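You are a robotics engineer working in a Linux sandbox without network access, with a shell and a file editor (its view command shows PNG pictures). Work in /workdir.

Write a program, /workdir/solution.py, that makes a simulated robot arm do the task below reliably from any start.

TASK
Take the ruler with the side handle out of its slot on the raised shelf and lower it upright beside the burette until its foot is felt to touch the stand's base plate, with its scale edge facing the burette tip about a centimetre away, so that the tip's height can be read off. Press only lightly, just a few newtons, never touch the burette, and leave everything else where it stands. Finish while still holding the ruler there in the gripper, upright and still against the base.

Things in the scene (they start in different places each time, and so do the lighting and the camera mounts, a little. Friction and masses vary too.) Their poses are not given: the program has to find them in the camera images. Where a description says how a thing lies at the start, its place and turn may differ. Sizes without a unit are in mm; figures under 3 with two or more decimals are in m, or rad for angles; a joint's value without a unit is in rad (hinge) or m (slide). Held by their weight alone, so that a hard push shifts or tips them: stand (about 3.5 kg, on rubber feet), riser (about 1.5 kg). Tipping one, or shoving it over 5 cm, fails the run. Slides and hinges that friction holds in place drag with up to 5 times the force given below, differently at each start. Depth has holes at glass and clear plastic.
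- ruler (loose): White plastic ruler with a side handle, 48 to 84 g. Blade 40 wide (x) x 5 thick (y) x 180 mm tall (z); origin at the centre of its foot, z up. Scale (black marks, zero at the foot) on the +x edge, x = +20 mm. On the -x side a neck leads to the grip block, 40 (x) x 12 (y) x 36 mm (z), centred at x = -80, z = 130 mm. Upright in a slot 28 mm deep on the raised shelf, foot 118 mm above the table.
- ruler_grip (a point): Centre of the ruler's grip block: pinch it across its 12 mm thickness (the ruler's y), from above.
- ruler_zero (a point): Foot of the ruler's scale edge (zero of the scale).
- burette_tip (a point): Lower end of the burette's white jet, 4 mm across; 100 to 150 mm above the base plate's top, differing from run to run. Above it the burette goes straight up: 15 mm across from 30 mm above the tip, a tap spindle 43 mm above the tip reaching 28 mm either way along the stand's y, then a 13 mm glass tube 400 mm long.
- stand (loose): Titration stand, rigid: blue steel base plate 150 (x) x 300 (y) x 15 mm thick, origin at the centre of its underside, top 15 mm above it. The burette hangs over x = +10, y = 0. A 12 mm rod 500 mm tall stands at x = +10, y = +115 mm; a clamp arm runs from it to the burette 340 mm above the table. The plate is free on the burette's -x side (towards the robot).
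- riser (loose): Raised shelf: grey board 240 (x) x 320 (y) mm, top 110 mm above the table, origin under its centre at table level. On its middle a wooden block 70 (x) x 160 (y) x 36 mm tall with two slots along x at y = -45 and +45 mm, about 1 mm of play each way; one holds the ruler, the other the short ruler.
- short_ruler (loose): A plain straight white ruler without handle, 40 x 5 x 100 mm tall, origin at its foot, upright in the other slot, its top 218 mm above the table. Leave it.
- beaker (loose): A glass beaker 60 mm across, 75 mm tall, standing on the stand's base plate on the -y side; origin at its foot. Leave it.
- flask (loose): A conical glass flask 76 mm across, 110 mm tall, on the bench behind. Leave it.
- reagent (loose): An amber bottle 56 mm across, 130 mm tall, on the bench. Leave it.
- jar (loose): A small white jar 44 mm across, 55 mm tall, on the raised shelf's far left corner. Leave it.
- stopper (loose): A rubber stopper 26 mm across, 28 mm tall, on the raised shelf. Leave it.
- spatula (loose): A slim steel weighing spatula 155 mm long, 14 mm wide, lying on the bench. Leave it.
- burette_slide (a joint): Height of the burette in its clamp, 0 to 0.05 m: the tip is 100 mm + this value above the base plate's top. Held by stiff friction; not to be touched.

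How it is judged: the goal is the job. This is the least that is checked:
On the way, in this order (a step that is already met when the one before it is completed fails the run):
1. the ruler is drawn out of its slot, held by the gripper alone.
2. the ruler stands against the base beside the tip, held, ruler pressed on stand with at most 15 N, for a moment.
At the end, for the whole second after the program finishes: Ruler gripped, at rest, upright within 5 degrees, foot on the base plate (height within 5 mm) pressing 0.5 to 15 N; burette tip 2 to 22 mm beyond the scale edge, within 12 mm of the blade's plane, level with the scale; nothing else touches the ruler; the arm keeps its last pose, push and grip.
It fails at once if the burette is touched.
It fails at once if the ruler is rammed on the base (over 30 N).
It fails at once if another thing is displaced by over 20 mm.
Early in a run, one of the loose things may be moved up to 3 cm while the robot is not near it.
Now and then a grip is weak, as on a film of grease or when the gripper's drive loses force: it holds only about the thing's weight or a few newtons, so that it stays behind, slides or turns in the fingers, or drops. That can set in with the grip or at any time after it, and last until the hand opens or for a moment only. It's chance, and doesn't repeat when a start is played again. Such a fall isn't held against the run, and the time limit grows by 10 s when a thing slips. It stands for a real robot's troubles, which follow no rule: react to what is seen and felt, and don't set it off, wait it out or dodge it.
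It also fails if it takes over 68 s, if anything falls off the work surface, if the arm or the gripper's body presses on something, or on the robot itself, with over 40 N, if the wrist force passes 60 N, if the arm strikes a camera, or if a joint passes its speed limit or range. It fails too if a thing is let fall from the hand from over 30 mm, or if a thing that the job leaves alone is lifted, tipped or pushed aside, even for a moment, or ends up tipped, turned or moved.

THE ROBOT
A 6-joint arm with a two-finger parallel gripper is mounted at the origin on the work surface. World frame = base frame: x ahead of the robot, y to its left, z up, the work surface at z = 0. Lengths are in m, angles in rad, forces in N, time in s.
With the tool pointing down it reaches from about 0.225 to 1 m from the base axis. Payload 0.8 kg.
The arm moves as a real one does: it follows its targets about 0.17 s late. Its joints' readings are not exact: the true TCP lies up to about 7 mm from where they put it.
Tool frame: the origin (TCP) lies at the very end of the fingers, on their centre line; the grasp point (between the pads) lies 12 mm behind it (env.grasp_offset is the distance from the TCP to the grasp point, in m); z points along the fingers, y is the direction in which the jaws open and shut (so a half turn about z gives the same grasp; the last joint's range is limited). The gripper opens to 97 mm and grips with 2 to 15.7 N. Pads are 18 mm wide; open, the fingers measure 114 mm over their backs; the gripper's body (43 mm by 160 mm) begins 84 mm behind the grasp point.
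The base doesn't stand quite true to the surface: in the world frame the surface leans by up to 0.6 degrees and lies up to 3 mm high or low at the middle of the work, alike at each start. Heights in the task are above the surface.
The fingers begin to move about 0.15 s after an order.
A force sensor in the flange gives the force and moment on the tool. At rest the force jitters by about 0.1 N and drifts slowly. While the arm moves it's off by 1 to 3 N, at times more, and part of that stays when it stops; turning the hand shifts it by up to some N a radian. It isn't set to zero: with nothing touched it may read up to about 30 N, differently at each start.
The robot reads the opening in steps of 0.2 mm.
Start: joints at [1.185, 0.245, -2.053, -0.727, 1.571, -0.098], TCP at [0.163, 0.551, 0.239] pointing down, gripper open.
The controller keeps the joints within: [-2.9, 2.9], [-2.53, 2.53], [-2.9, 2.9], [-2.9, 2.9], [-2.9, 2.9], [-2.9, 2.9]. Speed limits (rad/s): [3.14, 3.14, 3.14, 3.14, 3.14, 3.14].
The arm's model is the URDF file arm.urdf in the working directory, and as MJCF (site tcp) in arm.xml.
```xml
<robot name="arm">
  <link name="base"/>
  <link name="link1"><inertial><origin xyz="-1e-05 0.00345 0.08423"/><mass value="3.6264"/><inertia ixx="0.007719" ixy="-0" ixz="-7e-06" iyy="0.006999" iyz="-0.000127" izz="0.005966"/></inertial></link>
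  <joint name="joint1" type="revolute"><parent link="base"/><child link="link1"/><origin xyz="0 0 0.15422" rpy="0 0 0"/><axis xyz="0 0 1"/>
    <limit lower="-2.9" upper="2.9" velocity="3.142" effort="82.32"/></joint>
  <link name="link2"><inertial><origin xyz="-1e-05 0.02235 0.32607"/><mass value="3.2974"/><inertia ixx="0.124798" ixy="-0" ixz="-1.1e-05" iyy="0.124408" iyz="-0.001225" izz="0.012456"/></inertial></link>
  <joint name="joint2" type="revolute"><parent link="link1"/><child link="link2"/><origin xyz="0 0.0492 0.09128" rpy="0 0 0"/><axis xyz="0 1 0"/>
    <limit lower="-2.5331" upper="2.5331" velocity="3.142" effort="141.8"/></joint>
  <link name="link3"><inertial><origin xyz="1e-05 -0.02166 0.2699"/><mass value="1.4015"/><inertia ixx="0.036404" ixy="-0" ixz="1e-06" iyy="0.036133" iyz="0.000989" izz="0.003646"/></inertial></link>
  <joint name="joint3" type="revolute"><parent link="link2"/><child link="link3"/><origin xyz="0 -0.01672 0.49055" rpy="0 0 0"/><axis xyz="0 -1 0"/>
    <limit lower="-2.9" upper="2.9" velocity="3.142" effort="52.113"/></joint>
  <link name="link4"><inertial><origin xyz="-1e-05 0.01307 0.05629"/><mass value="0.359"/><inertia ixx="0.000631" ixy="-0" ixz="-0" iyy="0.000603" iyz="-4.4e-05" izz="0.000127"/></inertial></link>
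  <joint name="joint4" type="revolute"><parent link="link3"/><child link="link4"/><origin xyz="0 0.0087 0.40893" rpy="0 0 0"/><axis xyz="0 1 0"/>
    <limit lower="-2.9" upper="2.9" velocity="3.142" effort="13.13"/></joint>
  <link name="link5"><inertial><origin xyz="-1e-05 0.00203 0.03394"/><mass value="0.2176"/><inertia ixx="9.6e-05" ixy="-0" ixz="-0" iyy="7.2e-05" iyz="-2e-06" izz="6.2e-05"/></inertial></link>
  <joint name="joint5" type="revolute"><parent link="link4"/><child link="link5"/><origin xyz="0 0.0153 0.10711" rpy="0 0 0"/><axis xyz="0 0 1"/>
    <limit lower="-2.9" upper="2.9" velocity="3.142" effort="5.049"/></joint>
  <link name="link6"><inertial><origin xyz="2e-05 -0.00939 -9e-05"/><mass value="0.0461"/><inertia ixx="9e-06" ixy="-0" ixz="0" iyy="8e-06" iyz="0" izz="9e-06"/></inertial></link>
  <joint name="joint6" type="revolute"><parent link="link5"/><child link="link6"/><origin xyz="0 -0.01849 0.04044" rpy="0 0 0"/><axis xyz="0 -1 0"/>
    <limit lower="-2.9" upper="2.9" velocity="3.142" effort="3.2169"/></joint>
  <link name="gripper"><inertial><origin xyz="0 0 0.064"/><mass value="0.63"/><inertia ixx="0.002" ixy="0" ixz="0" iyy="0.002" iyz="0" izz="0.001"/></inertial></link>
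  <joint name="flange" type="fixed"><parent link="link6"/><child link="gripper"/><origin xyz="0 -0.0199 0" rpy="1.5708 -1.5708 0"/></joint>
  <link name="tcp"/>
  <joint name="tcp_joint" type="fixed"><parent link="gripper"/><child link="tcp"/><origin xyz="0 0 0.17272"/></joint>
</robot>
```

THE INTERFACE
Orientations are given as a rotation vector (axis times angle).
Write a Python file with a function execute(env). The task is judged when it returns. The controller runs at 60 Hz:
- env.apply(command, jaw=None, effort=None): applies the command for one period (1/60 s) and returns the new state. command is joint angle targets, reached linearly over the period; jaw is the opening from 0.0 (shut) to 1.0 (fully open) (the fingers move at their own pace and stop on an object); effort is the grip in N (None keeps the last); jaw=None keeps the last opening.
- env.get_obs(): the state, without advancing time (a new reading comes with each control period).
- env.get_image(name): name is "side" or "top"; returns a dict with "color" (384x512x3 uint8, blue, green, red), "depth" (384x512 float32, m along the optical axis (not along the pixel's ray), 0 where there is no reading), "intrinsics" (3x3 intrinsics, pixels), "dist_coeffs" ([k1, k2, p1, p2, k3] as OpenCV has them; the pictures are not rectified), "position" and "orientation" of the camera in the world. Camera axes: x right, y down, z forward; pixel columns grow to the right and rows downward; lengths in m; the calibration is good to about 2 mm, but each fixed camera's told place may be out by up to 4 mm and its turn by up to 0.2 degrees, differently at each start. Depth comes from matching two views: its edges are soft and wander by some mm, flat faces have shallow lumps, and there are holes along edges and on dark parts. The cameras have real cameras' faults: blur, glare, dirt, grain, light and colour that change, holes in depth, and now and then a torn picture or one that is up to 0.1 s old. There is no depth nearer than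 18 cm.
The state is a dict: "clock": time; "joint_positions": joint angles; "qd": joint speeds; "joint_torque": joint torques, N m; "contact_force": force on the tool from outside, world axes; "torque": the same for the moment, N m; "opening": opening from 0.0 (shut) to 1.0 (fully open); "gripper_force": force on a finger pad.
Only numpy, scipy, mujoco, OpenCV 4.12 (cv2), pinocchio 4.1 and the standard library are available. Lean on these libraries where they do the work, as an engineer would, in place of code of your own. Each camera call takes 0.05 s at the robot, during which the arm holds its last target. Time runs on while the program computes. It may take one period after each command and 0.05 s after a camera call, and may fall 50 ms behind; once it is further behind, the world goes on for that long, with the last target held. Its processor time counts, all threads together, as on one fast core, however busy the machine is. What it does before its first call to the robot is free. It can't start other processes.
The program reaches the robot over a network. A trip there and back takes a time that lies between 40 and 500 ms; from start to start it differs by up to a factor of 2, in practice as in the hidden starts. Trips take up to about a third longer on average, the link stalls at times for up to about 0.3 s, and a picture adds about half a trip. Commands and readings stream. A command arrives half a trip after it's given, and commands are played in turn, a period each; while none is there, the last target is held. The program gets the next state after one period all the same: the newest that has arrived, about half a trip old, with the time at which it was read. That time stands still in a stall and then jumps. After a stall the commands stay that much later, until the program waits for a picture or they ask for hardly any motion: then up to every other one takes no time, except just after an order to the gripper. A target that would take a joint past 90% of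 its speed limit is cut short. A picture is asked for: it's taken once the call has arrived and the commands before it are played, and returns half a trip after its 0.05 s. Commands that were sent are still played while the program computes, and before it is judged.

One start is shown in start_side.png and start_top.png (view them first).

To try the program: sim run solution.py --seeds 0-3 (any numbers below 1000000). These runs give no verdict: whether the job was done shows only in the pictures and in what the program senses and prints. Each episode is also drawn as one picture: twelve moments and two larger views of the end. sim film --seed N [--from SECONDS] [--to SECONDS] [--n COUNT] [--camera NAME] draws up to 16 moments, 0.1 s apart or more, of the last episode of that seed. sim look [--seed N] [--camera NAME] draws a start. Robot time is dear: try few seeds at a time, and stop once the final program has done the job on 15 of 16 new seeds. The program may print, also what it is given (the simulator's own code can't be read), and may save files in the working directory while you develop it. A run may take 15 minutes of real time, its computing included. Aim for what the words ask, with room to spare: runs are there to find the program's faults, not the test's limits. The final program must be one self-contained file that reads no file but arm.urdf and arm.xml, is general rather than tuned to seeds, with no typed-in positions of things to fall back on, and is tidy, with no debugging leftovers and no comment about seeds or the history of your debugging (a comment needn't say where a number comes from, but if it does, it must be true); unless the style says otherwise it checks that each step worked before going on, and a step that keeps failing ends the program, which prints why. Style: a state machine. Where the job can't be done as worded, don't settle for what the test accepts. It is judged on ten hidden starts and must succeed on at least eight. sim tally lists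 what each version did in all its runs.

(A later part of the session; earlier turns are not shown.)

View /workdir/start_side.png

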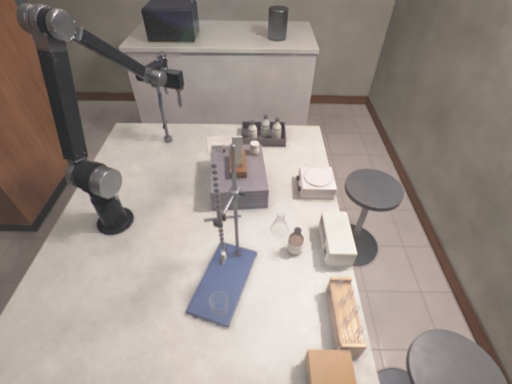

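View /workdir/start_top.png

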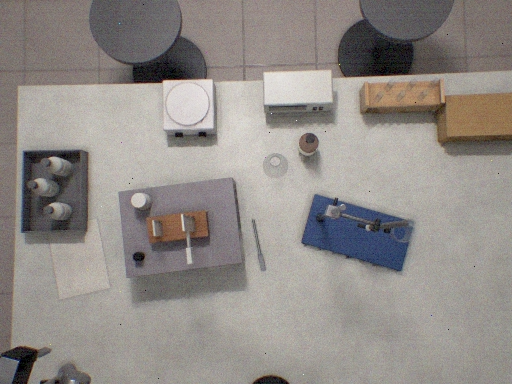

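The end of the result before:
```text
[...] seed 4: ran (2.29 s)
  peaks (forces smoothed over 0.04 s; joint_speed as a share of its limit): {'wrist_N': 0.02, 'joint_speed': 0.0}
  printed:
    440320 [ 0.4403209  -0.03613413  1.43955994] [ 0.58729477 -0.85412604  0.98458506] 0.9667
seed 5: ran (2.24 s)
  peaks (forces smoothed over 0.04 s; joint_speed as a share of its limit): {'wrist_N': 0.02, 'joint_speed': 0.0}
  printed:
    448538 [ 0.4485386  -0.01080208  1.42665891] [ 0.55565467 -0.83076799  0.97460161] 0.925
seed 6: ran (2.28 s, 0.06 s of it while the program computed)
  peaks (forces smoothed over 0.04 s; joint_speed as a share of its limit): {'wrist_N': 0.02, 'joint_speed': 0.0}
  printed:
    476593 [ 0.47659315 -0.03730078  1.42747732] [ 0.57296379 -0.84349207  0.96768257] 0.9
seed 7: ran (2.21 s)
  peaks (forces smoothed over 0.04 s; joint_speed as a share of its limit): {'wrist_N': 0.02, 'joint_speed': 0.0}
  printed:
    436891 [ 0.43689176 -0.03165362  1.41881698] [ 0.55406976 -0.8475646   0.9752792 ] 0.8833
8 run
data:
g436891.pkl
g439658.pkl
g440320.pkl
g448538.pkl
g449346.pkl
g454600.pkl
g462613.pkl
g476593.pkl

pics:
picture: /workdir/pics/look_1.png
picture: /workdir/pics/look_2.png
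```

```bash
cd /workdir; cat > v.py <<'E'
import pickle,numpy as np,cv2
tags='454600 439658 449346 462613 440320 448538 476593 436891'.split()
D=[pickle.load(open('data/g%s.pkl'%t,'rb')) for t in tags]
if __name__=='__main__':
  for cam,k in(('top',0),('side',1)):
    ims=[d[k][1]['color'] for d in D]
    cv2.imwrite('pics/all_%s.png'%cam,np.vstack([np.hstack(ims[i:i+4]) for i in (0,4)]))
  def dv(d,a,b):
    v=cv2.applyColorMap(np.clip((d-a)/(b-a)*255,0,255).astype('u1'),cv2.COLORMAP_TURBO); v[d==0]=0; return v
  up=lambda a,s=4:cv2.resize(a,None,fx=s,fy=s,interpolation=cv2.INTER_NEAREST)
  t=D[0][0][1]; s=D[0][1][1]
  cv2.imwrite('pics/z_top.png',np.vstack([up(t['color'][160:300,100:440]),up(dv(t['depth'],1.13,1.45)[160:300,100:440])]))
  cv2.imwrite('pics/z_side.png',np.hstack([up(s['color'][120:340,170:310],5),up(dv(s['depth'],.8,1.5)[120:340,170:310],5)]))
E
python3 v.py
```

View /workdir/pics/all_top.png

View /workdir/pics/all_side.png

View /workdir/pics/z_top.png

View /workdir/pics/z_side.png

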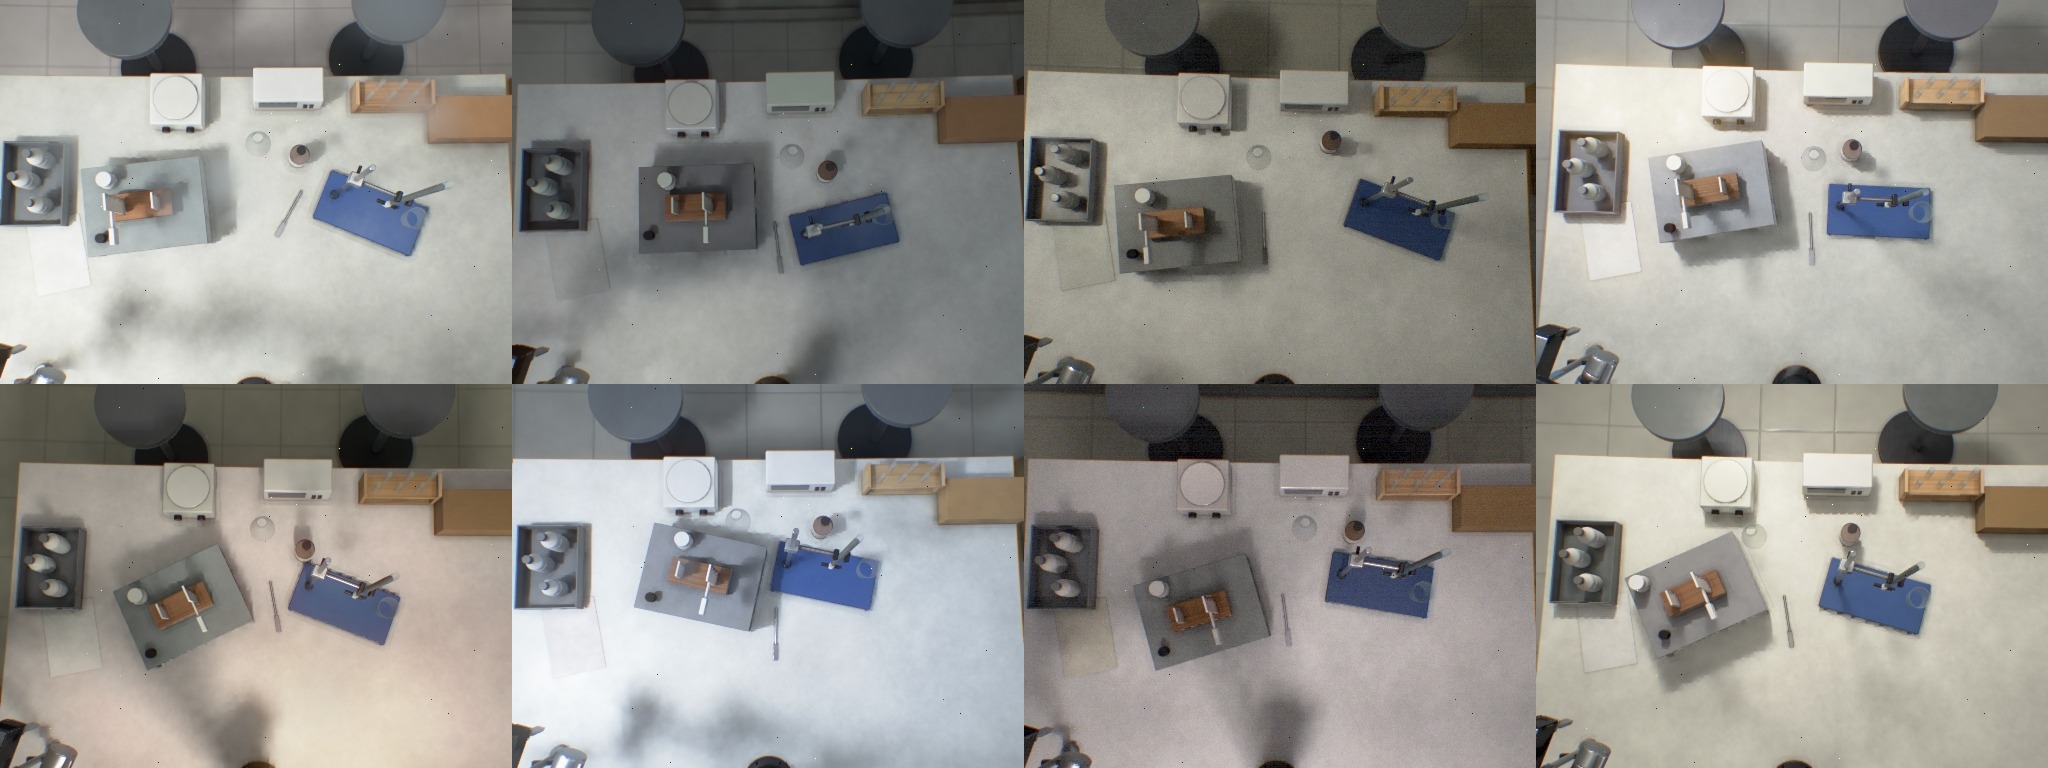

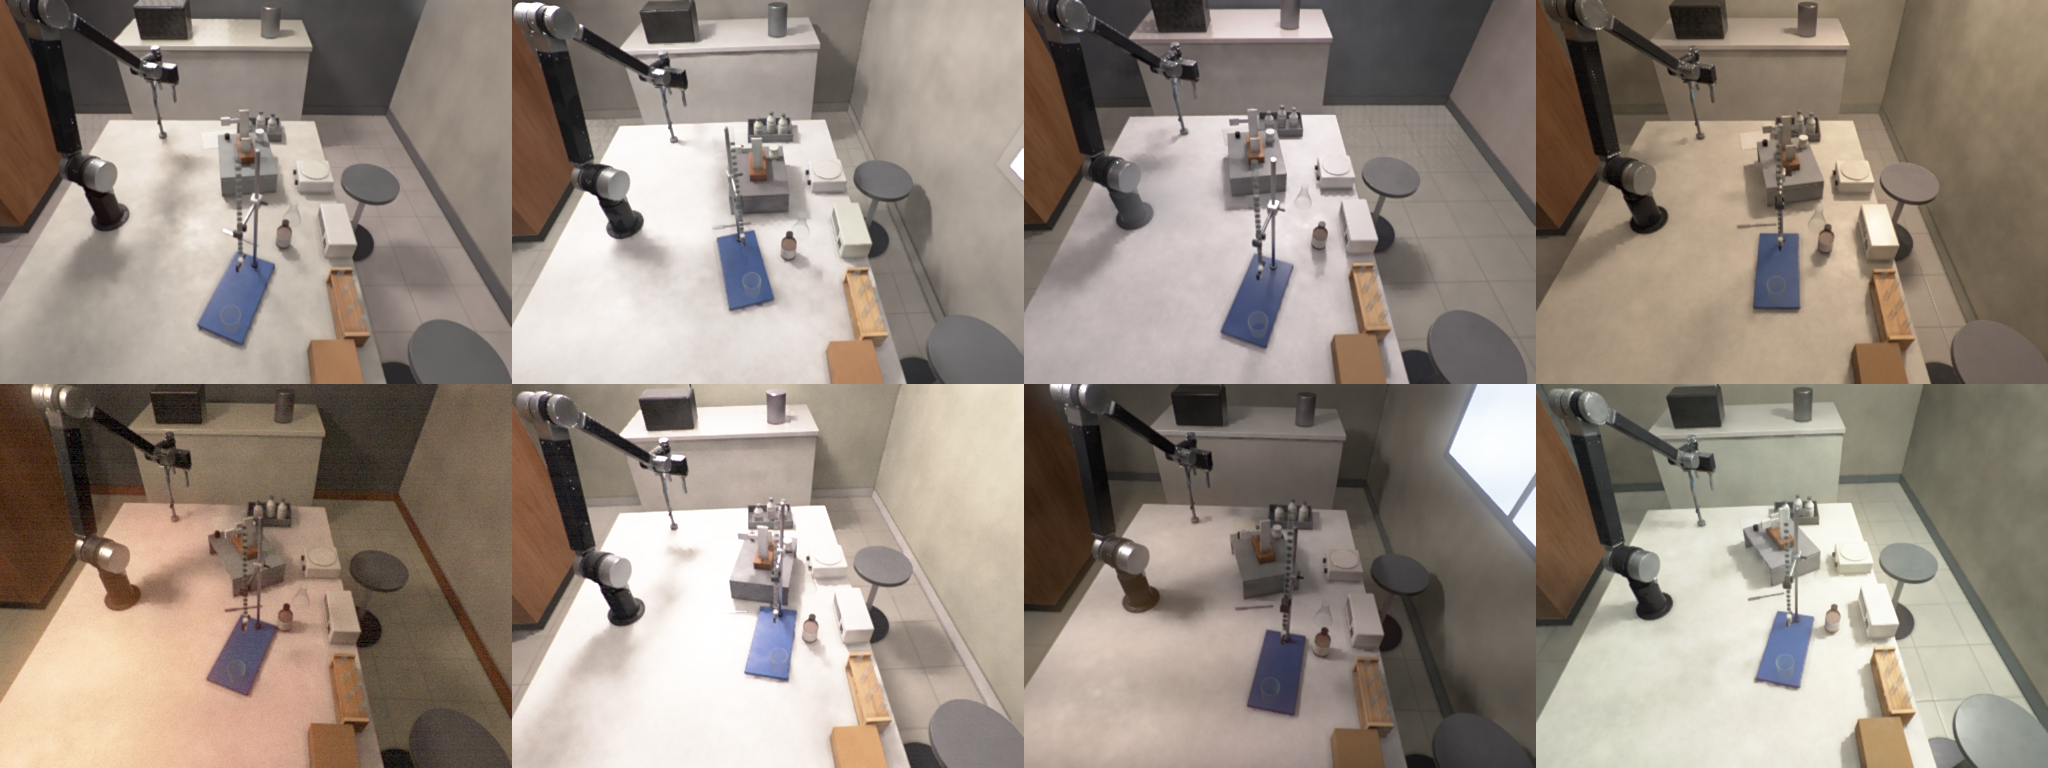

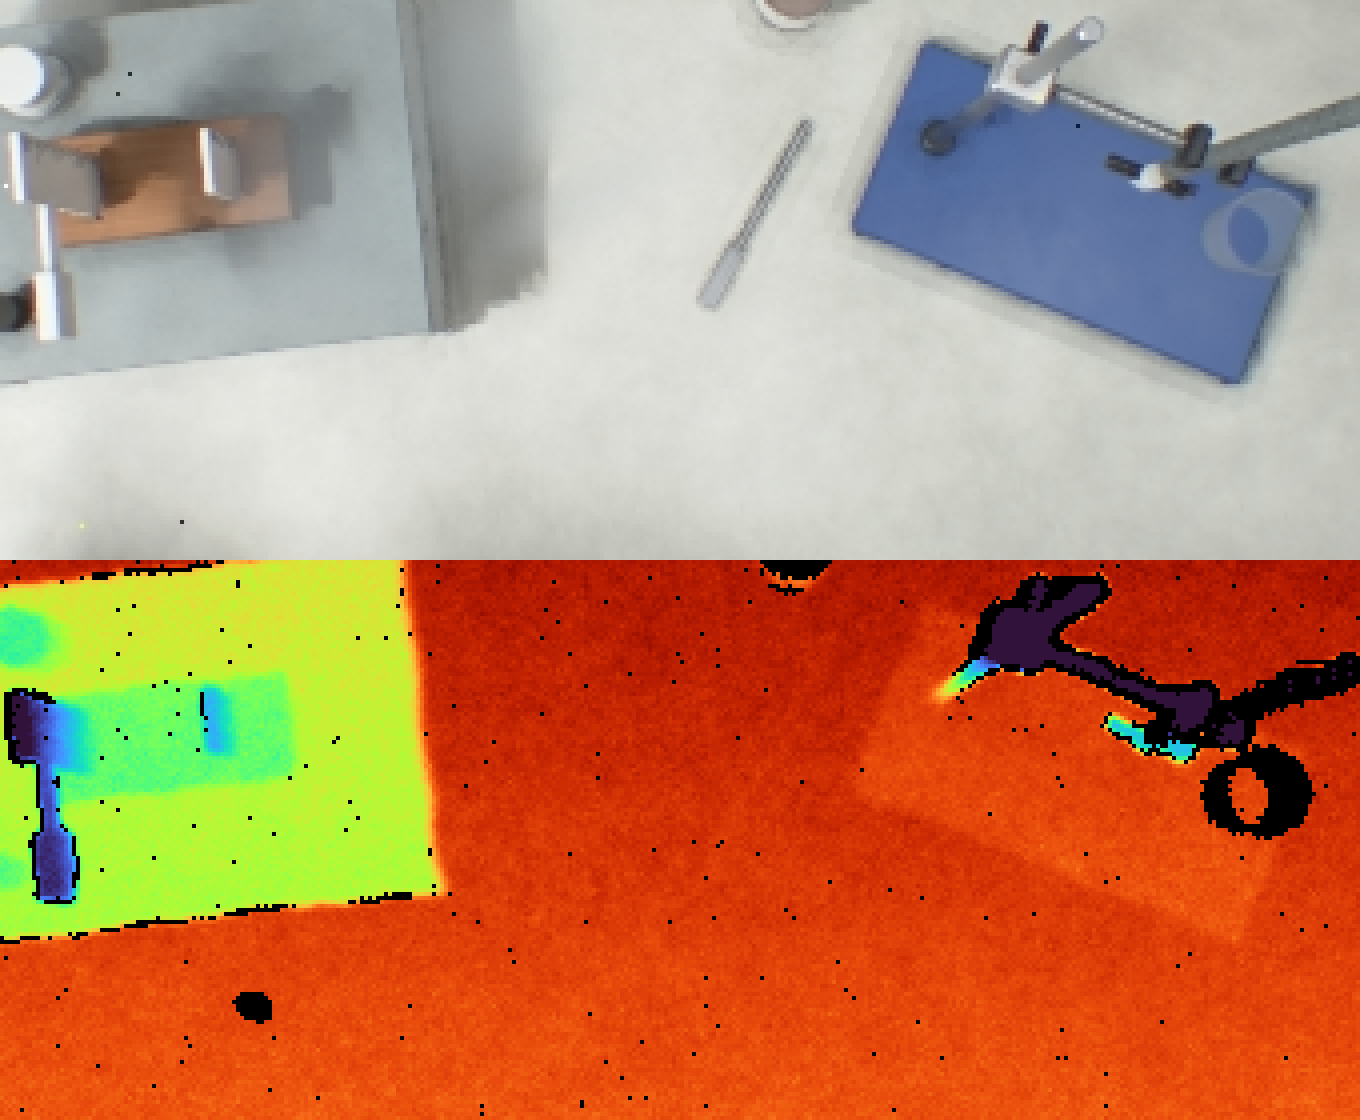

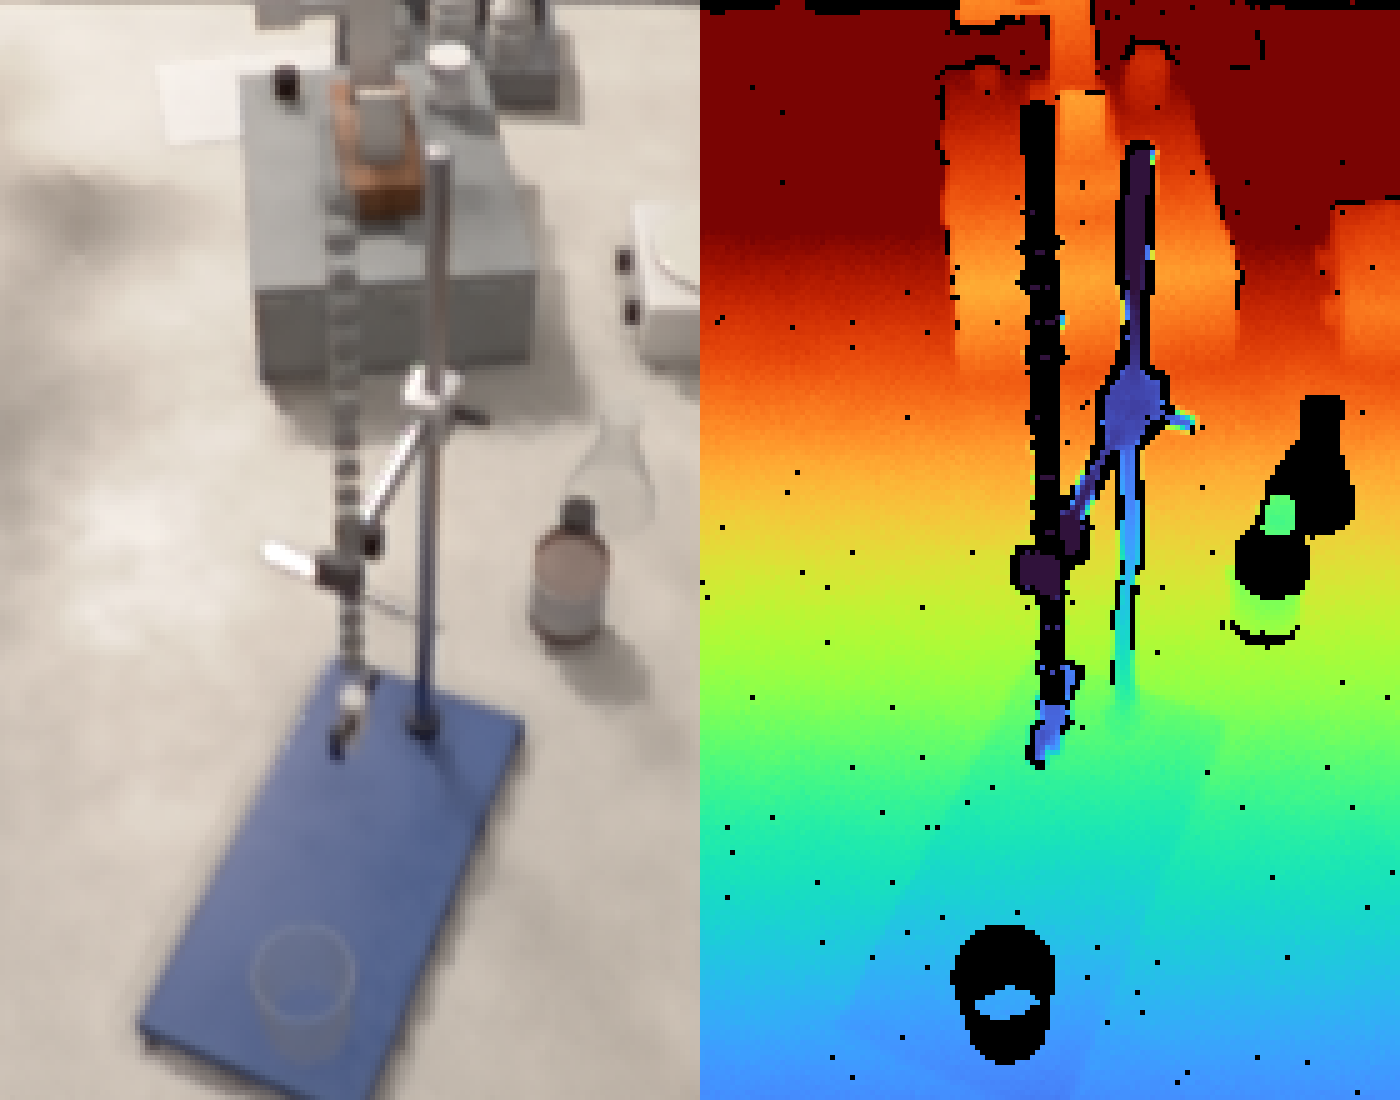

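```bash
cd /workdir; cat > a1.py <<'E'
from v import *
from scipy.spatial.transform import Rotation as Ro
def cloud(im,dep):
    u,v=np.meshgrid(np.arange(512.),np.arange(384.))
    n=cv2.undistortPoints(np.stack([u,v],-1).reshape(-1,1,2),im['intrinsics'],im['dist_coeffs']).reshape(384,512,2)
    r=np.dstack([n,np.ones((384,512))])@Ro.from_rotvec(im['orientation']).as_matrix().T
    return im['position']+r*dep[...,None]
def proj(im,P):
    R=Ro.from_rotvec(im['orientation']).as_matrix()
    return cv2.projectPoints((np.atleast_2d(P)-im['position'])@R,np.zeros(3),np.zeros(3),im['intrinsics'],im['dist_coeffs'])[0][:,0]
rows=[]
for d in D:
    crops=[]
    for k in (0,1):
        ims=[x[1] for x in d[k::2]]
        dep=np.array([i['depth'] for i in ims]); dep[dep==0]=np.nan
        dm=np.nanmedian(dep,0); P=cloud(ims[0],dm)
        m=(abs(P[...,2])<.02)&(P[...,0]>.1)&(P[...,0]<.75)&(abs(P[...,1])<.55)
        Q=P[m]
        for t in(.01,.005,.004):
            c=np.linalg.lstsq(np.c_[Q[:,0]-.5,Q[:,1],np.ones(len(Q))],Q[:,2],rcond=None)[0]
            r=Q[:,2]-np.c_[Q[:,0]-.5,Q[:,1],np.ones(len(Q))]@c; Q=Q[abs(r)<t]
        H=P[...,2]-(c[0]*(P[...,0]-.5)+c[1]*P[...,1]+c[2])
        print(k,np.degrees(c[:2]).round(2),(c[2]*1e3).round(1),'res',r.std().round(4),'temporal',np.nanmedian(np.nanstd(dep,0)[m]).round(4),'riser',np.median(H[(abs(H-.11)<.012)&(P[...,0]<.7)&(abs(P[...,1]-.2)<.2)&(P[...,0]>.3)]).round(4))
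        if k==0:
            mm=(H>.24)&(H<.31)&(P[...,1]>-.02)&(P[...,0]>.3)&(P[...,0]<.7)&(P[...,1]<.45); cen=np.median(P[mm],0)-[0,0,.04]
        col=np.mean([i['color'] for i in ims],0).astype('u1')
        u,v=proj(ims[0],cen)[0].astype(int)
        w=32
        crops.append(cv2.resize(col[v-w:v+w,u-w:u+w],None,fx=6,fy=6,interpolation=cv2.INTER_CUBIC))
        hv=cv2.applyColorMap(np.clip(np.nan_to_num(H)/.32*255,0,255).astype('u1'),cv2.COLORMAP_TURBO)
        crops.append(cv2.resize(hv[v-w:v+w,u-w:u+w],None,fx=6,fy=6,interpolation=cv2.INTER_NEAREST))
    rows.append(np.hstack(crops))
cv2.imwrite('pics/r1.png',np.vstack(rows[:4]));cv2.imwrite('pics/r2.png',np.vstack(rows[4:]))
E
python3 a1.py 2>/dev/null
```

View /workdir/pics/r1.png

View /workdir/pics/r2.png

```text
0 [-0.21  0.19] 0.5 res 0.0021 temporal 0.0028 riser 0.1101
1 [-0.44  0.21] -1.5 res 0.0014 temporal 0.0017 riser 0.1102
0 [-0.3   0.33] -3.2 res 0.0021 temporal 0.0029 riser 0.11
1 [-0.33  0.1 ] -4.3 res 0.0014 temporal 0.0017 riser 0.1098
0 [-0.09  0.14] 1.9 res 0.0021 temporal 0.0029 riser 0.1097
1 [0.   0.17] -1.7 res 0.0014 temporal 0.0017 riser 0.1098
0 [-0.24  0.  ] -0.5 res 0.0021 temporal 0.003 riser 0.1103
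1 [-0.21 -0.1 ] -4.8 res 0.0014 temporal 0.0016 riser 0.1102
0 [-0.27  0.1 ] -3.5 res 0.0021 temporal 0.003 riser 0.1096
1 [-0.27  0.24] -1.0 res 0.0014 temporal 0.0017 riser 0.1101
0 [-0.24  0.15] -2.2 res 0.0022 temporal 0.0029 riser 0.1096
1 [-0.19  0.21] 2.0 res 0.0014 temporal 0.0017 riser 0.1097
0 [-0.17 -0.05] -4.8 res 0.0021 temporal 0.0029 riser 0.1103
1 [-0.03  0.08] -1.3 res 0.0014 temporal 0.0017 riser 0.1101
0 [-0.11  0.08] -1.1 res 0.0021 temporal 0.0029 riser 0.11
1 [-0.21  0.11] -2.7 res 0.0014 temporal 0.0017 riser 0.1097
```

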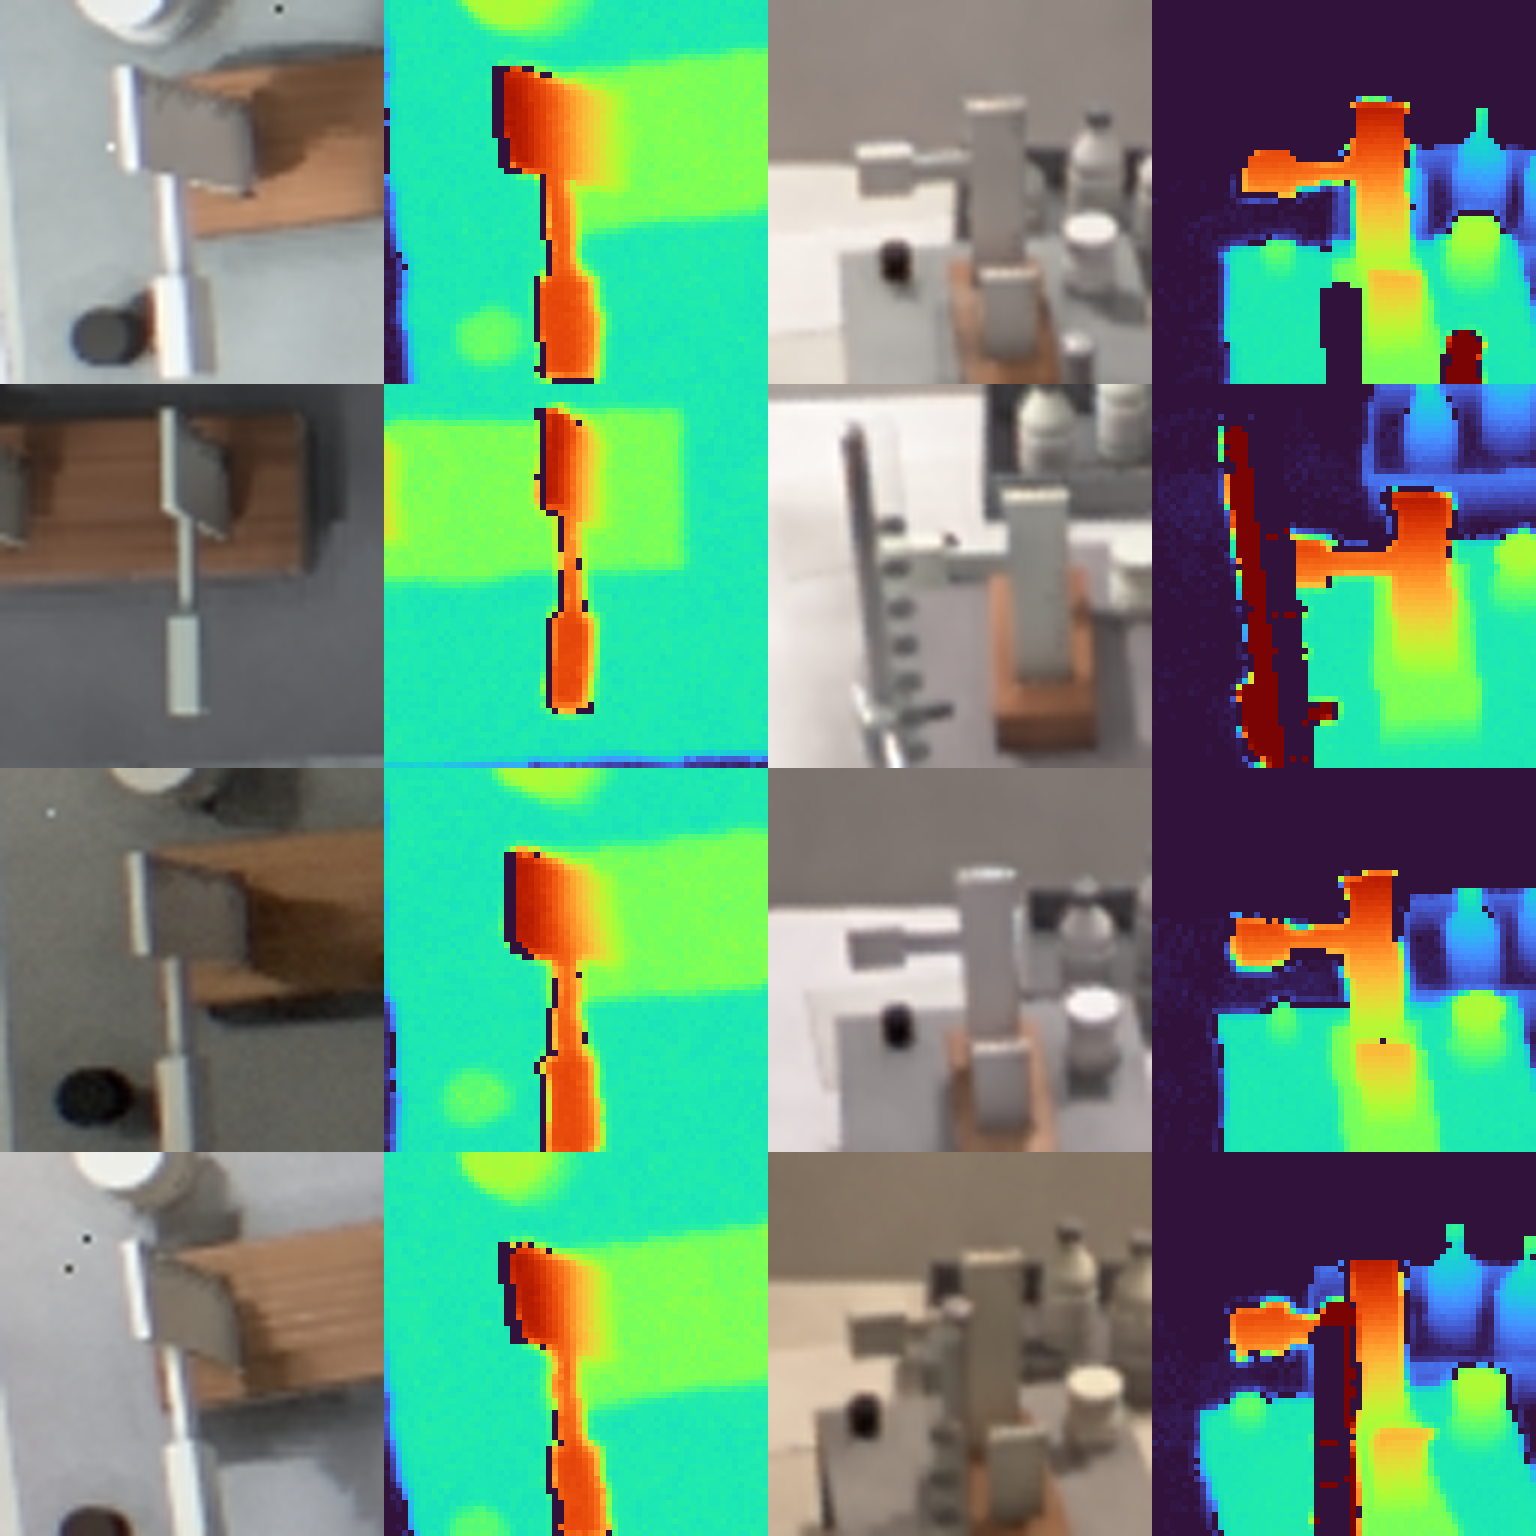

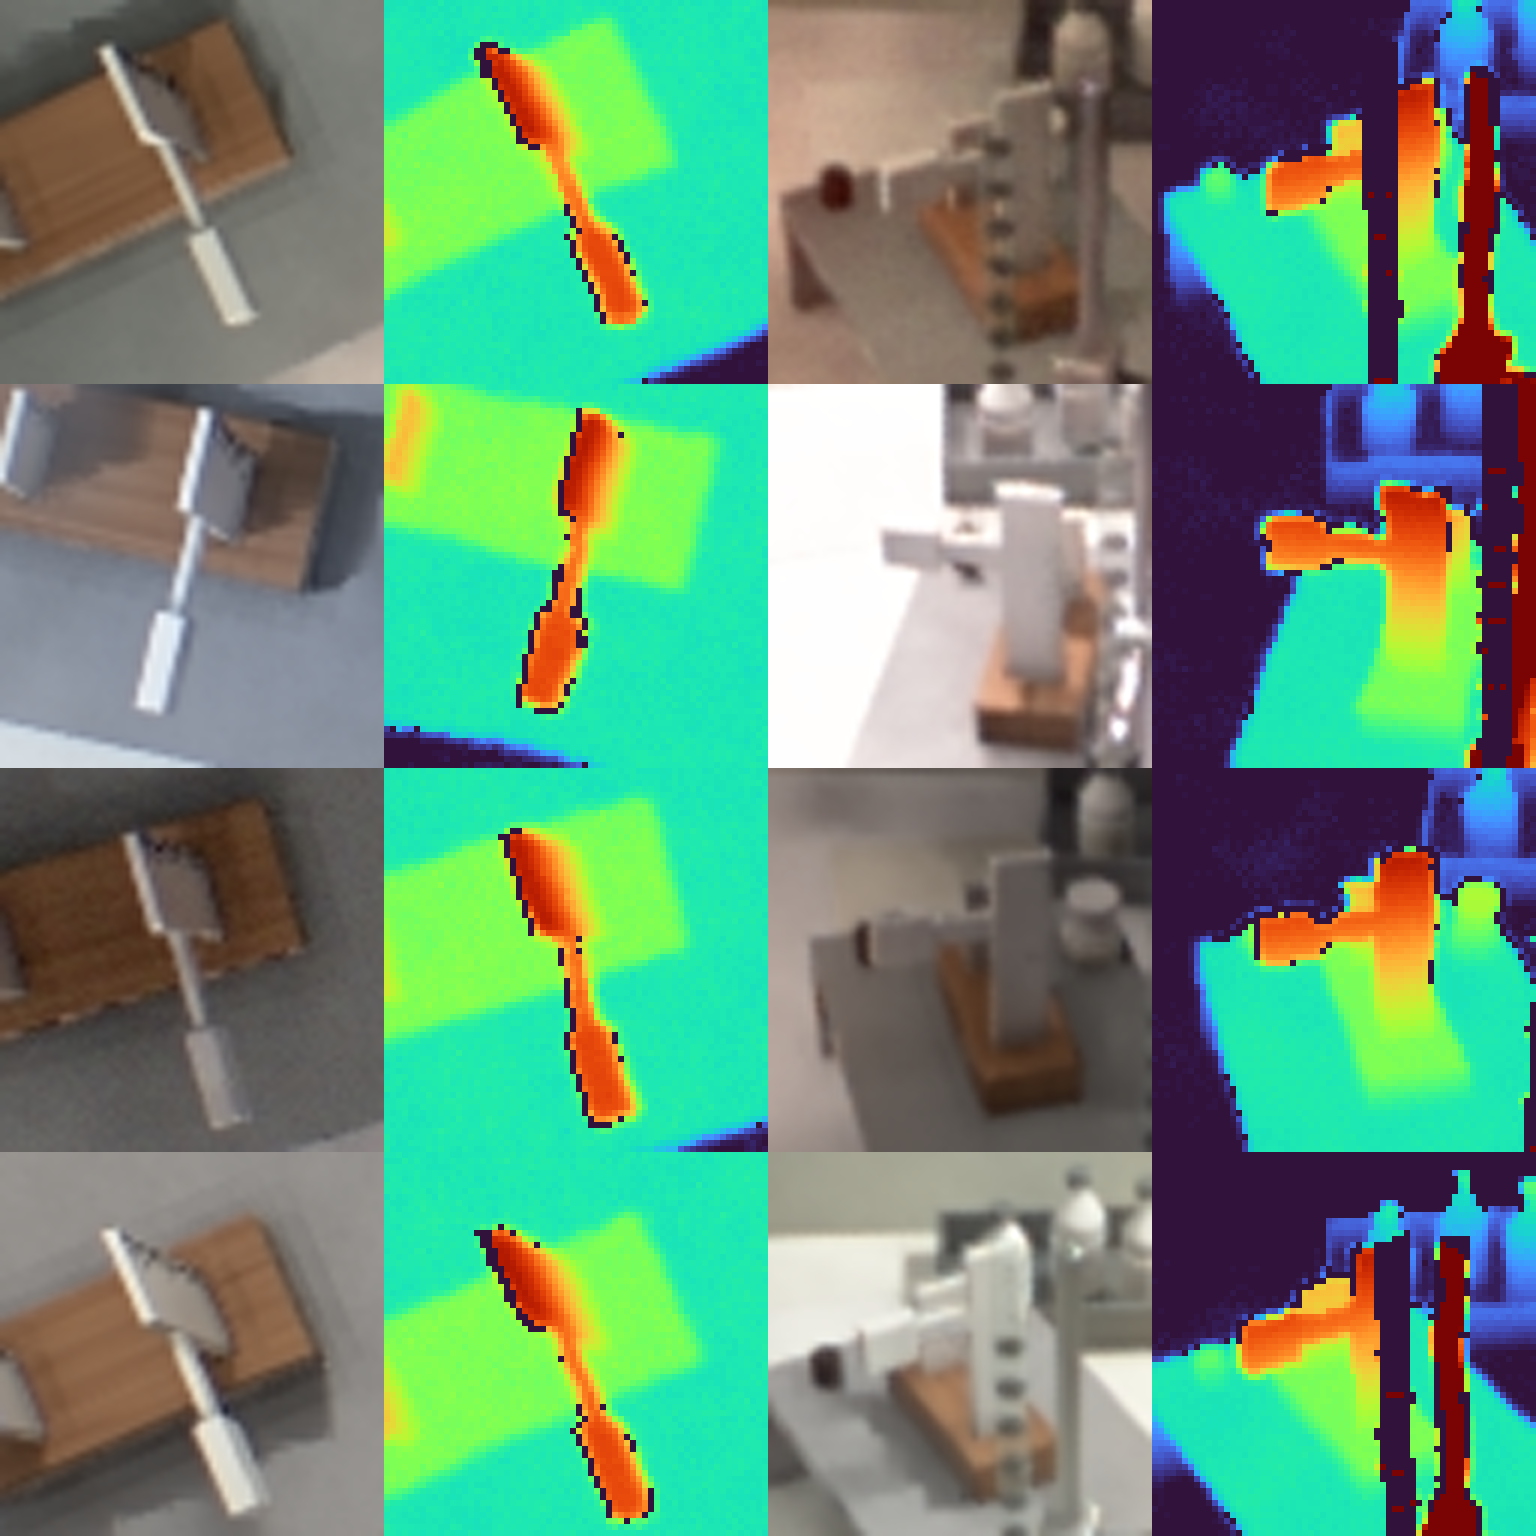

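```bash
cd /workdir; cat > p_head.py <<'E'
import warnings

import cv2
import mujoco
import numpy as np
from scipy.ndimage import map_coordinates
from scipy.optimize import least_squares
from scipy.spatial.transform import Rotation, Slerp

cv2.setNumThreads(1)
DT = 1 / 60
PLATE_HALF = np.array([0.075, 0.150])
PLATE_TOP = 0.015
GRIP = np.array([-0.080, 0.0, 0.130])
FOOT_IN_SLOT = 0.118

class StepFailed(Exception):
    pass

def pose(position=(0, 0, 0), yaw=0.0, pitch=0.0):
    T = np.eye(4)
    T[:3, :3] = Rotation.from_euler("ZY", [yaw, pitch]).as_matrix()
    T[:3, 3] = position
    return T

def apply(T, points):
    return np.asarray(points) @ T[:3, :3].T + T[:3, 3]

def yaw_of(T):
    return np.arctan2(-T[0, 1], T[1, 1])
inv=np.linalg.inv

class Camera:
    """A fixed camera, in a frame levelled so that the bench it sees is z = 0."""

    def __init__(self, name, shots):
        self.name = name
        first = shots[0]
        self.K, self.dist = first["intrinsics"], first["dist_coeffs"]
        rows, cols = first["depth"].shape
        pixels = np.dstack(np.meshgrid(np.arange(cols), np.arange(rows))).astype(np.float32)
        flat = cv2.undistortPoints(pixels.reshape(-1, 1, 2), self.K, self.dist).reshape(rows, cols, 2)
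        self.pose = pose(first["position"])
        self.pose[:3, :3] = Rotation.from_rotvec(first["orientation"]).as_matrix()
        local = np.dstack([flat, np.ones((rows, cols))])
        self.rays = local @ self.pose[:3, :3].T
        self.update(shots)
        self.bench = self.fit_bench()
        self.pose = inv(self.bench) @ self.pose
        self.rays = (local @ self.pose[:3, :3].T).astype(np.float32)
        self.update(shots)

    def update(self, shots):
        self.color = np.median([s["color"] for s in shots], axis=0).astype(np.float32)
        depths = np.sort([s["depth"] for s in shots], axis=0)
        holes = (depths == 0).sum(axis=0)
        last = len(shots) - 1
        middle = np.minimum([(holes + last) // 2, (holes + last + 1) // 2], last)
        self.depth = np.take_along_axis(depths, middle, axis=0).mean(axis=0)
        self.points = self.pose[:3, 3].astype(np.float32) + self.rays * self.depth[..., None]

    def fit_bench(self):
        points = self.points[::3, ::3].reshape(-1, 3)
        points = points[(np.abs(points[:, 2]) < 0.02) & (np.hypot(points[:, 0]-0.4, points[:, 1]) < 0.55)]
        terms = np.c_[points[:, :2], np.ones(len(points))]
        keep = np.ones(len(points), bool)
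        for tolerance in (0.010, 0.006, 0.005, 0.005):
            plane = np.linalg.lstsq(terms[keep], points[keep, 2], rcond=None)[0]
            keep = np.abs(terms @ plane - points[:, 2]) < tolerance
        bench = pose((0, 0, plane[2]))
        bench[:3, :3] = Rotation.from_rotvec([plane[1], -plane[0], 0]).as_matrix()
        return bench

    def project(self, points):
        local = apply(inv(self.pose), points).reshape(-1, 3)
        return cv2.projectPoints(local, np.zeros(3), np.zeros(3), self.K, self.dist)[0][:, 0]

    def on_plane(self, mask, height):
        rays = self.rays[mask]
        return self.pose[:3, 3] + rays * ((height - self.pose[2, 3]) / rays[:, 2:])

    def blueness(self):
        bench = self.color[::4, ::4][np.abs(self.points[::4, ::4, 2]) < 0.006]
        white = np.median(bench[bench.max(axis=1) < 250], axis=0)
        balanced = self.color / white.astype(np.float32)
        return balanced[..., 0] - balanced[..., 2], balanced[..., 0] + balanced[..., 2]

def sample(image, pixels):
    return map_coordinates(image, [pixels[..., 1], pixels[..., 0]], order=1, mode="nearest")

def find_plate(camera):
    blue, light = camera.blueness()
    mask = (blue > 0.17 * light + 0.02) & (np.abs(camera.points[..., 2] - PLATE_TOP) < 0.015)
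    count, labels, stats, _ = cv2.connectedComponentsWithStats(cv2.dilate(mask.astype(np.uint8), np.ones((7, 7))))
    if count < 2:
        raise StepFailed("no blue plate")
    mask &= labels == 1 + np.argmax(stats[1:, cv2.CC_STAT_AREA])
    outline = camera.on_plane(mask, PLATE_TOP)[:, :2].astype(np.float32)
    centre, size, angle = cv2.minAreaRect(outline)
    yaw = np.radians(angle) + (np.pi / 2 if size[0] > size[1] else 0)
    if np.dot([np.cos(yaw), np.sin(yaw)], centre) < 0:
        yaw += np.pi
    return pose((*centre, 0), yaw), sorted(size)

def fit_plate(camera, guess, dbg=None):
    blue = camera.blueness()[0]
    eye = apply(inv(guess), camera.pose[:3, 3])
    points, normals = [], []
    for axis in (0, 1):
        for sign in (-1, 1):
            normal = sign * np.eye(3)[axis]
            for along in np.arange(-PLATE_HALF[1 - axis] + 0.012, PLATE_HALF[1 - axis] - 0.010, 0.005):
                point = normal * PLATE_HALF[axis] + along * np.eye(3)[1 - axis]
                point[2] = PLATE_TOP * (0.6 if (eye - point) @ normal > 0 else 1)
                points.append(point)
                normals.append(normal)
    points, normals = np.array(points), np.array(normals)
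    stand = guess
    for reach in (0.016, 0.010, 0.008):
        offsets = np.arange(-reach - 0.004, reach + 0.0041, 0.0005)
        probes = apply(stand, points[:, None] + normals[:, None] * offsets[:, None])
        pixels = camera.project(probes).reshape(len(points), -1, 2)
        profile = sample(blue, pixels)
        inside, outside = profile[:, :6].mean(axis=1), profile[:, -6:].mean(axis=1)
        step = inside - outside
        hidden = sample(camera.points[..., 2], pixels).max(axis=1) > 0.04
        good = ~hidden & (step > 0.5 * np.percentile(step, 75))
        share = np.clip((profile - outside[:, None]) / np.maximum(step, 1e-6)[:, None], -0.1, 1.1).mean(axis=1)
        found = offsets[0] + share * (offsets[-1] - offsets[0])
        p, n = points[good], normals[good]
        terms = np.c_[n[:, :2], p[:, 0] * n[:, 1] - p[:, 1] * n[:, 0], np.ones(len(p))]
        fit = least_squares(lambda x: terms @ x - found[good], np.zeros(4), jac=lambda x: terms, loss="soft_l1", f_scale=0.001)
        stand = stand @ pose((*fit.x[:2], 0), fit.x[2])
    if dbg is not None: dbg.update(n=good.sum(),grow=fit.x[3],res=np.median(abs(fit.fun)))
    return stand

def find_ruler_in_slot(camera):
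    P = camera.points
    height = P[..., 2]
    wood = (np.abs(height - 0.146) < 0.008)
    tall = (height > 0.225) & (height < 0.315)
    count, labels, stats, _ = cv2.connectedComponentsWithStats(tall.astype(np.uint8))
    out=[]
    for label in range(1, count):
        if not 80 < stats[label, cv2.CC_STAT_AREA] < 900:
            continue
        points = P[labels == label]
        centre = points[:, :2].mean(axis=0)
        axis = np.linalg.svd(points[:, :2] - centre, full_matrices=False)[2][0]
        along = (points[:, :2] - centre) @ axis
        if along[points[:, 2] > np.percentile(points[:, 2], 92)].mean() < 0:
            axis, along = -axis, -along
        across = (points[:, :2] - centre) @ [-axis[1], axis[0]]
        ends = np.percentile(along, [1, 99])
        if abs(ends[1] - ends[0] - 0.122) > 0.015 or across.std() > 0.007: continue
        origin = centre + axis * (ends.mean() + 0.040)
        T=pose((*origin, FOOT_IN_SLOT), np.arctan2(axis[1], axis[0]))
        L=apply(inv(T),points)
        g=L[(abs(L[:,0]+.08)<.015)&(abs(L[:,1])<.004)]
        nk=L[(abs(L[:,0]+.04)<.012)&(abs(L[:,1])<.003)]
        W=apply(inv(T),P[wood]); W=W[(abs(W[:,0])<.06)&(abs(W[:,1])<.14)]
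        out.append((T,ends[1]-ends[0],across.std(),np.median(g[:,2]),np.percentile(nk[:,2],75),W))
    return out
E
cat > a2.py <<'E'
from v import *
from p_head import *
import time
np.set_printoptions(precision=1,suppress=True)
for d in D:
    t=time.process_time()
    top=Camera('top',[x[1] for x in d[0:6:2]]); side=Camera('side',[x[1] for x in d[1:7:2]])
    t1=time.process_time()
    for c in (top,side):
        g,size=find_plate(c); dbg={}
        s=fit_plate(c,g,dbg)
        L=apply(inv(s),c.points.reshape(-1,3)); L=L[(abs(L[:,0])<.06)&(abs(L[:,1])<.13)&(L[:,2]<.03)]
        print(c.name,np.array(size)*1e3,g[:2,3]*1e3,s[:2,3]*1e3,np.degrees([yaw_of(g),yaw_of(s)]),dbg['n'],np.array([dbg['grow'],dbg['res'],np.median(L[:,2])])*1e3)
    for T,l,a,g,nk,W in find_ruler_in_slot(top):
        print('  ruler',T[:3,3]*1e3,np.degrees([yaw_of(T)]),np.array([l,a,g,nk])*1e3,cv2.minAreaRect((W[:,:2]*1e3).astype('f4')))
    print(t1-t,time.process_time()-t1)
E
python3 a2.py
```

```text
top [150.8 298.6] [ 537.3 -335.5] [ 537.4 -335.9] [-22.3 -22.4] 102 [-0.6  0.1 15.4]
side [146.  297.4] [ 534.8 -341.2] [ 533.4 -337.6] [-22.6 -22.4] 150 [-1.2  0.1 15.3]
  ruler [550.1 339.6 118. ] [6.7] [117.9   3.9 148.2 138.1] ((7.0359954833984375, -40.542152404785156), (116.3064956665039, 169.34414672851562), 4.556824684143066)
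1.0179091789999997 0.28038491200000015
top [149.4 298.5] [ 486.5 -213.1] [ 486.4 -213.7] [12.6 12.5] 146 [-0.2  0.2 15.7]
side [143.2 295.7] [ 491.5 -226. ] [ 490.4 -222.8] [12.8 12.4] 158 [-1.4  0.2 15.3]
  ruler [552.9 159.1 118. ] [0.5] [118.5   3.  148.5 131.1] ((-0.4017467498779297, 57.09534454345703), (185.28875732421875, 98.03374481201172), 78.0896224975586)
0.6542741830000001 0.21940235399999963
top [150.1 299.1] [ 527.1 -361.7] [ 527.3 -361.6] [-19.  -19.5] 107 [-1.1  0.4 15.5]
side [144.2 239.1] [ 517.9 -387.7] [ 509.7 -409.1] [-19.5 -19.4] 97 [-1.5  0.2 14.9]
  ruler [497.4 320.1 118. ] [7.5] [118.9   3.6 145.7 135.6] ((-10.253999710083008, -37.06312561035156), (174.40145874023438, 112.55380249023438), 76.82239532470703)
0.5412684829999996 0.2394402219999998
top [149.3 297.3] [ 525.3 -232.3] [ 525.9 -232.8] [-1.3 -1.3] 130 [-0.8  0.2 16.4]
side [144.2 296. ] [ 525.1 -235.5] [ 526.6 -231.2] [-1.1 -1.4] 159 [-1.5  0.3 15.5]
  ruler [560.4 288.6 118. ] [9.7] [116.2   4.1 146.9 134.7] ((-7.184028625488281, -42.51879119873047), (102.9439697265625, 161.05519104003906), 1.0370495319366455)
0.5075001439999998 0.21320849499999994
top [143.7 295.6] [ 526.2 -245.8] [ 527.1 -246.9] [-19.5 -20.1] 100 [-0.2  0.2 16. ]
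side [137.6 284.7] [ 530.5 -247.2] [ 528.5 -244.2] [-19.9 -19.7] 146 [-2.5  0.4 15.1]
  ruler [528.2 174.1 118. ] [26.] [118.9   3.4 147.2 125.6] ((-1.4253425598144531, 55.0024528503418), (181.8188018798828, 95.69469451904297), 80.85914611816406)
0.5083154460000001 0.2727014839999997
top [148.2 299.1] [ 588.5 -169.3] [ 589.2 -169.2] [-12.3 -12.5] 100 [-0.8  0.2 15.5]
side [140.2 295.5] [ 590.2 -176.5] [ 590.4 -172.1] [-11.7 -12. ] 147 [-2.   0.5 15.1]
  ruler [572.9 136.  118. ] [-12.7] [116.5   3.6 146.1 128.6] ((-12.353473663330078, 45.843013763427734), (158.15945434570312, 88.02677917480469), 88.51258850097656)
0.6172951210000006 0.23302237999999953
top [150.4 298. ] [ 581.1 -300.6] [ 580.3 -302. ] [-9.  -8.8] 101 [ 0.6  0.3 16.1]
side [137.7 286.1] [ 584.8 -295.7] [ 582.5 -293.8] [-9.2 -9. ] 156 [-2.2  0.4 15.3]
  ruler [509.5 162.8 118. ] [17.1] [116.8   3.6 149.2 131.7] ((-9.173261642456055, 46.11664962768555), (161.79141235351562, 93.63152313232422), 85.23088836669922)
0.523635005 0.25013658900000024
top [149.3 297. ] [ 545.  -221.5] [ 546.5 -222.1] [-14.4 -14.5] 103 [-0.7  0.2 15.6]
side [141.2 289.9] [ 543.5 -221.6] [ 544.5 -217.9] [-14.5 -14.6] 154 [-1.8  0.3 15.1]
  ruler [552.5 241.1 118. ] [25.2] [125.4   3.4 145.9 128.6] ((0.7996063232421875, 45.009613037109375), (165.3139190673828, 104.72837829589844), 80.39387512207031)
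0.5145005390000001 0.22579170100000034
```

```bash
cd /workdir; cat > a3.py <<'E'
from v import *
from p_head import *
np.set_printoptions(precision=1,suppress=True)
for d in D:
    top=Camera('top',[x[1] for x in d[0:6:2]])
    T=find_ruler_in_slot(top)[0][0]
    for h,tol in((.11,.006),(.146,.006)):
        m=(abs(top.points[...,2]-h)<tol).astype('u1')
        m=cv2.morphologyEx(cv2.morphologyEx(m,cv2.MORPH_CLOSE,np.ones((3,3))),cv2.MORPH_OPEN,np.ones((3,3)))>0
        Q=top.on_plane(m,h); L=apply(inv(T),Q)
        if h>.12: k=(abs(L[:,0])<.05)&(abs(L[:,1])<.14)
        else:
            n,lab,st,_=cv2.connectedComponentsWithStats(m.astype('u1')); k=lab[m]==1+np.argmax(st[1:,4])
        c,s,a=cv2.minAreaRect((L[k,:2]*1e3).astype('f4'))
        print(h,np.array(c),np.array(s),round((a+45)%90-45,1))
    L=apply(inv(T),top.points.reshape(-1,3))*1e3
    g=L[(abs(L[:,0]+80)<30)&(abs(L[:,1])<15)&(abs(L[:,2]-148)<6)]
    b=L[(abs(L[:,0])<30)&(abs(L[:,1])<15)&(L[:,2]>165)]
    print('   grip',g.mean(0),'bladetop',b.mean(0))
E
python3 a3.py
```

```text
0.11 [ -0.9 -45. ] [318.6 233.9] -0.3
0.146 [  0.  -51.9] [147.7  67.9] -0.5
   grip [-79.7  -0.5 146.9] bladetop [ -1.2  -0.1 175.4]
0.11 [-3.1 45.1] [234.4 315.7] 0.3
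0.146 [-3.2 45.7] [ 68.7 156.1] 0.1
   grip [-81.2  -0.8 147.5] bladetop [ -0.5   0.4 172.9]
0.11 [ -1.  -46.8] [317.2 236.1] -1.1
0.146 [ -3.  -55.1] [142.2  66.2] -0.8
   grip [-80.8  -0.3 145.7] bladetop [ -0.9   0.5 173.9]
0.11 [ -1.  -44.6] [239.4 314.9] 0.6
0.146 [ -1.8 -52.5] [ 66.9 141.9] 0.4
   grip [-81.1  -1.1 146.5] bladetop [ -2.7   0.2 174. ]
0.11 [-0.9 44.9] [314.7 235.2] -0.0
0.146 [-2.  44.6] [ 70.9 157. ] 1.0
   grip [-79.9  -1.2 147.1] bladetop [ -1.4   0.8 171.3]
0.11 [-3.4 43.8] [317.9 235.7] -0.4
0.146 [-3.8 44.6] [157.1  69.3] -1.2
   grip [-80.3  -1.2 146.2] bladetop [ -2.7   0.5 174.1]
0.11 [-1.8 46.1] [235.1 318.8] 0.4
0.146 [-2.1 44.2] [ 70.6 160.4] 0.2
   grip [-80.2  -0.5 147.9] bladetop [ -1.5   0.5 173.1]
0.11 [-5.6 45.1] [237.1 315.1] 0.8
0.146 [-5.4 44.9] [ 69.4 158. ] 0.6
   grip [-84.4  -0.8 146.1] bladetop [ -2.2   0.3 173.9]
```

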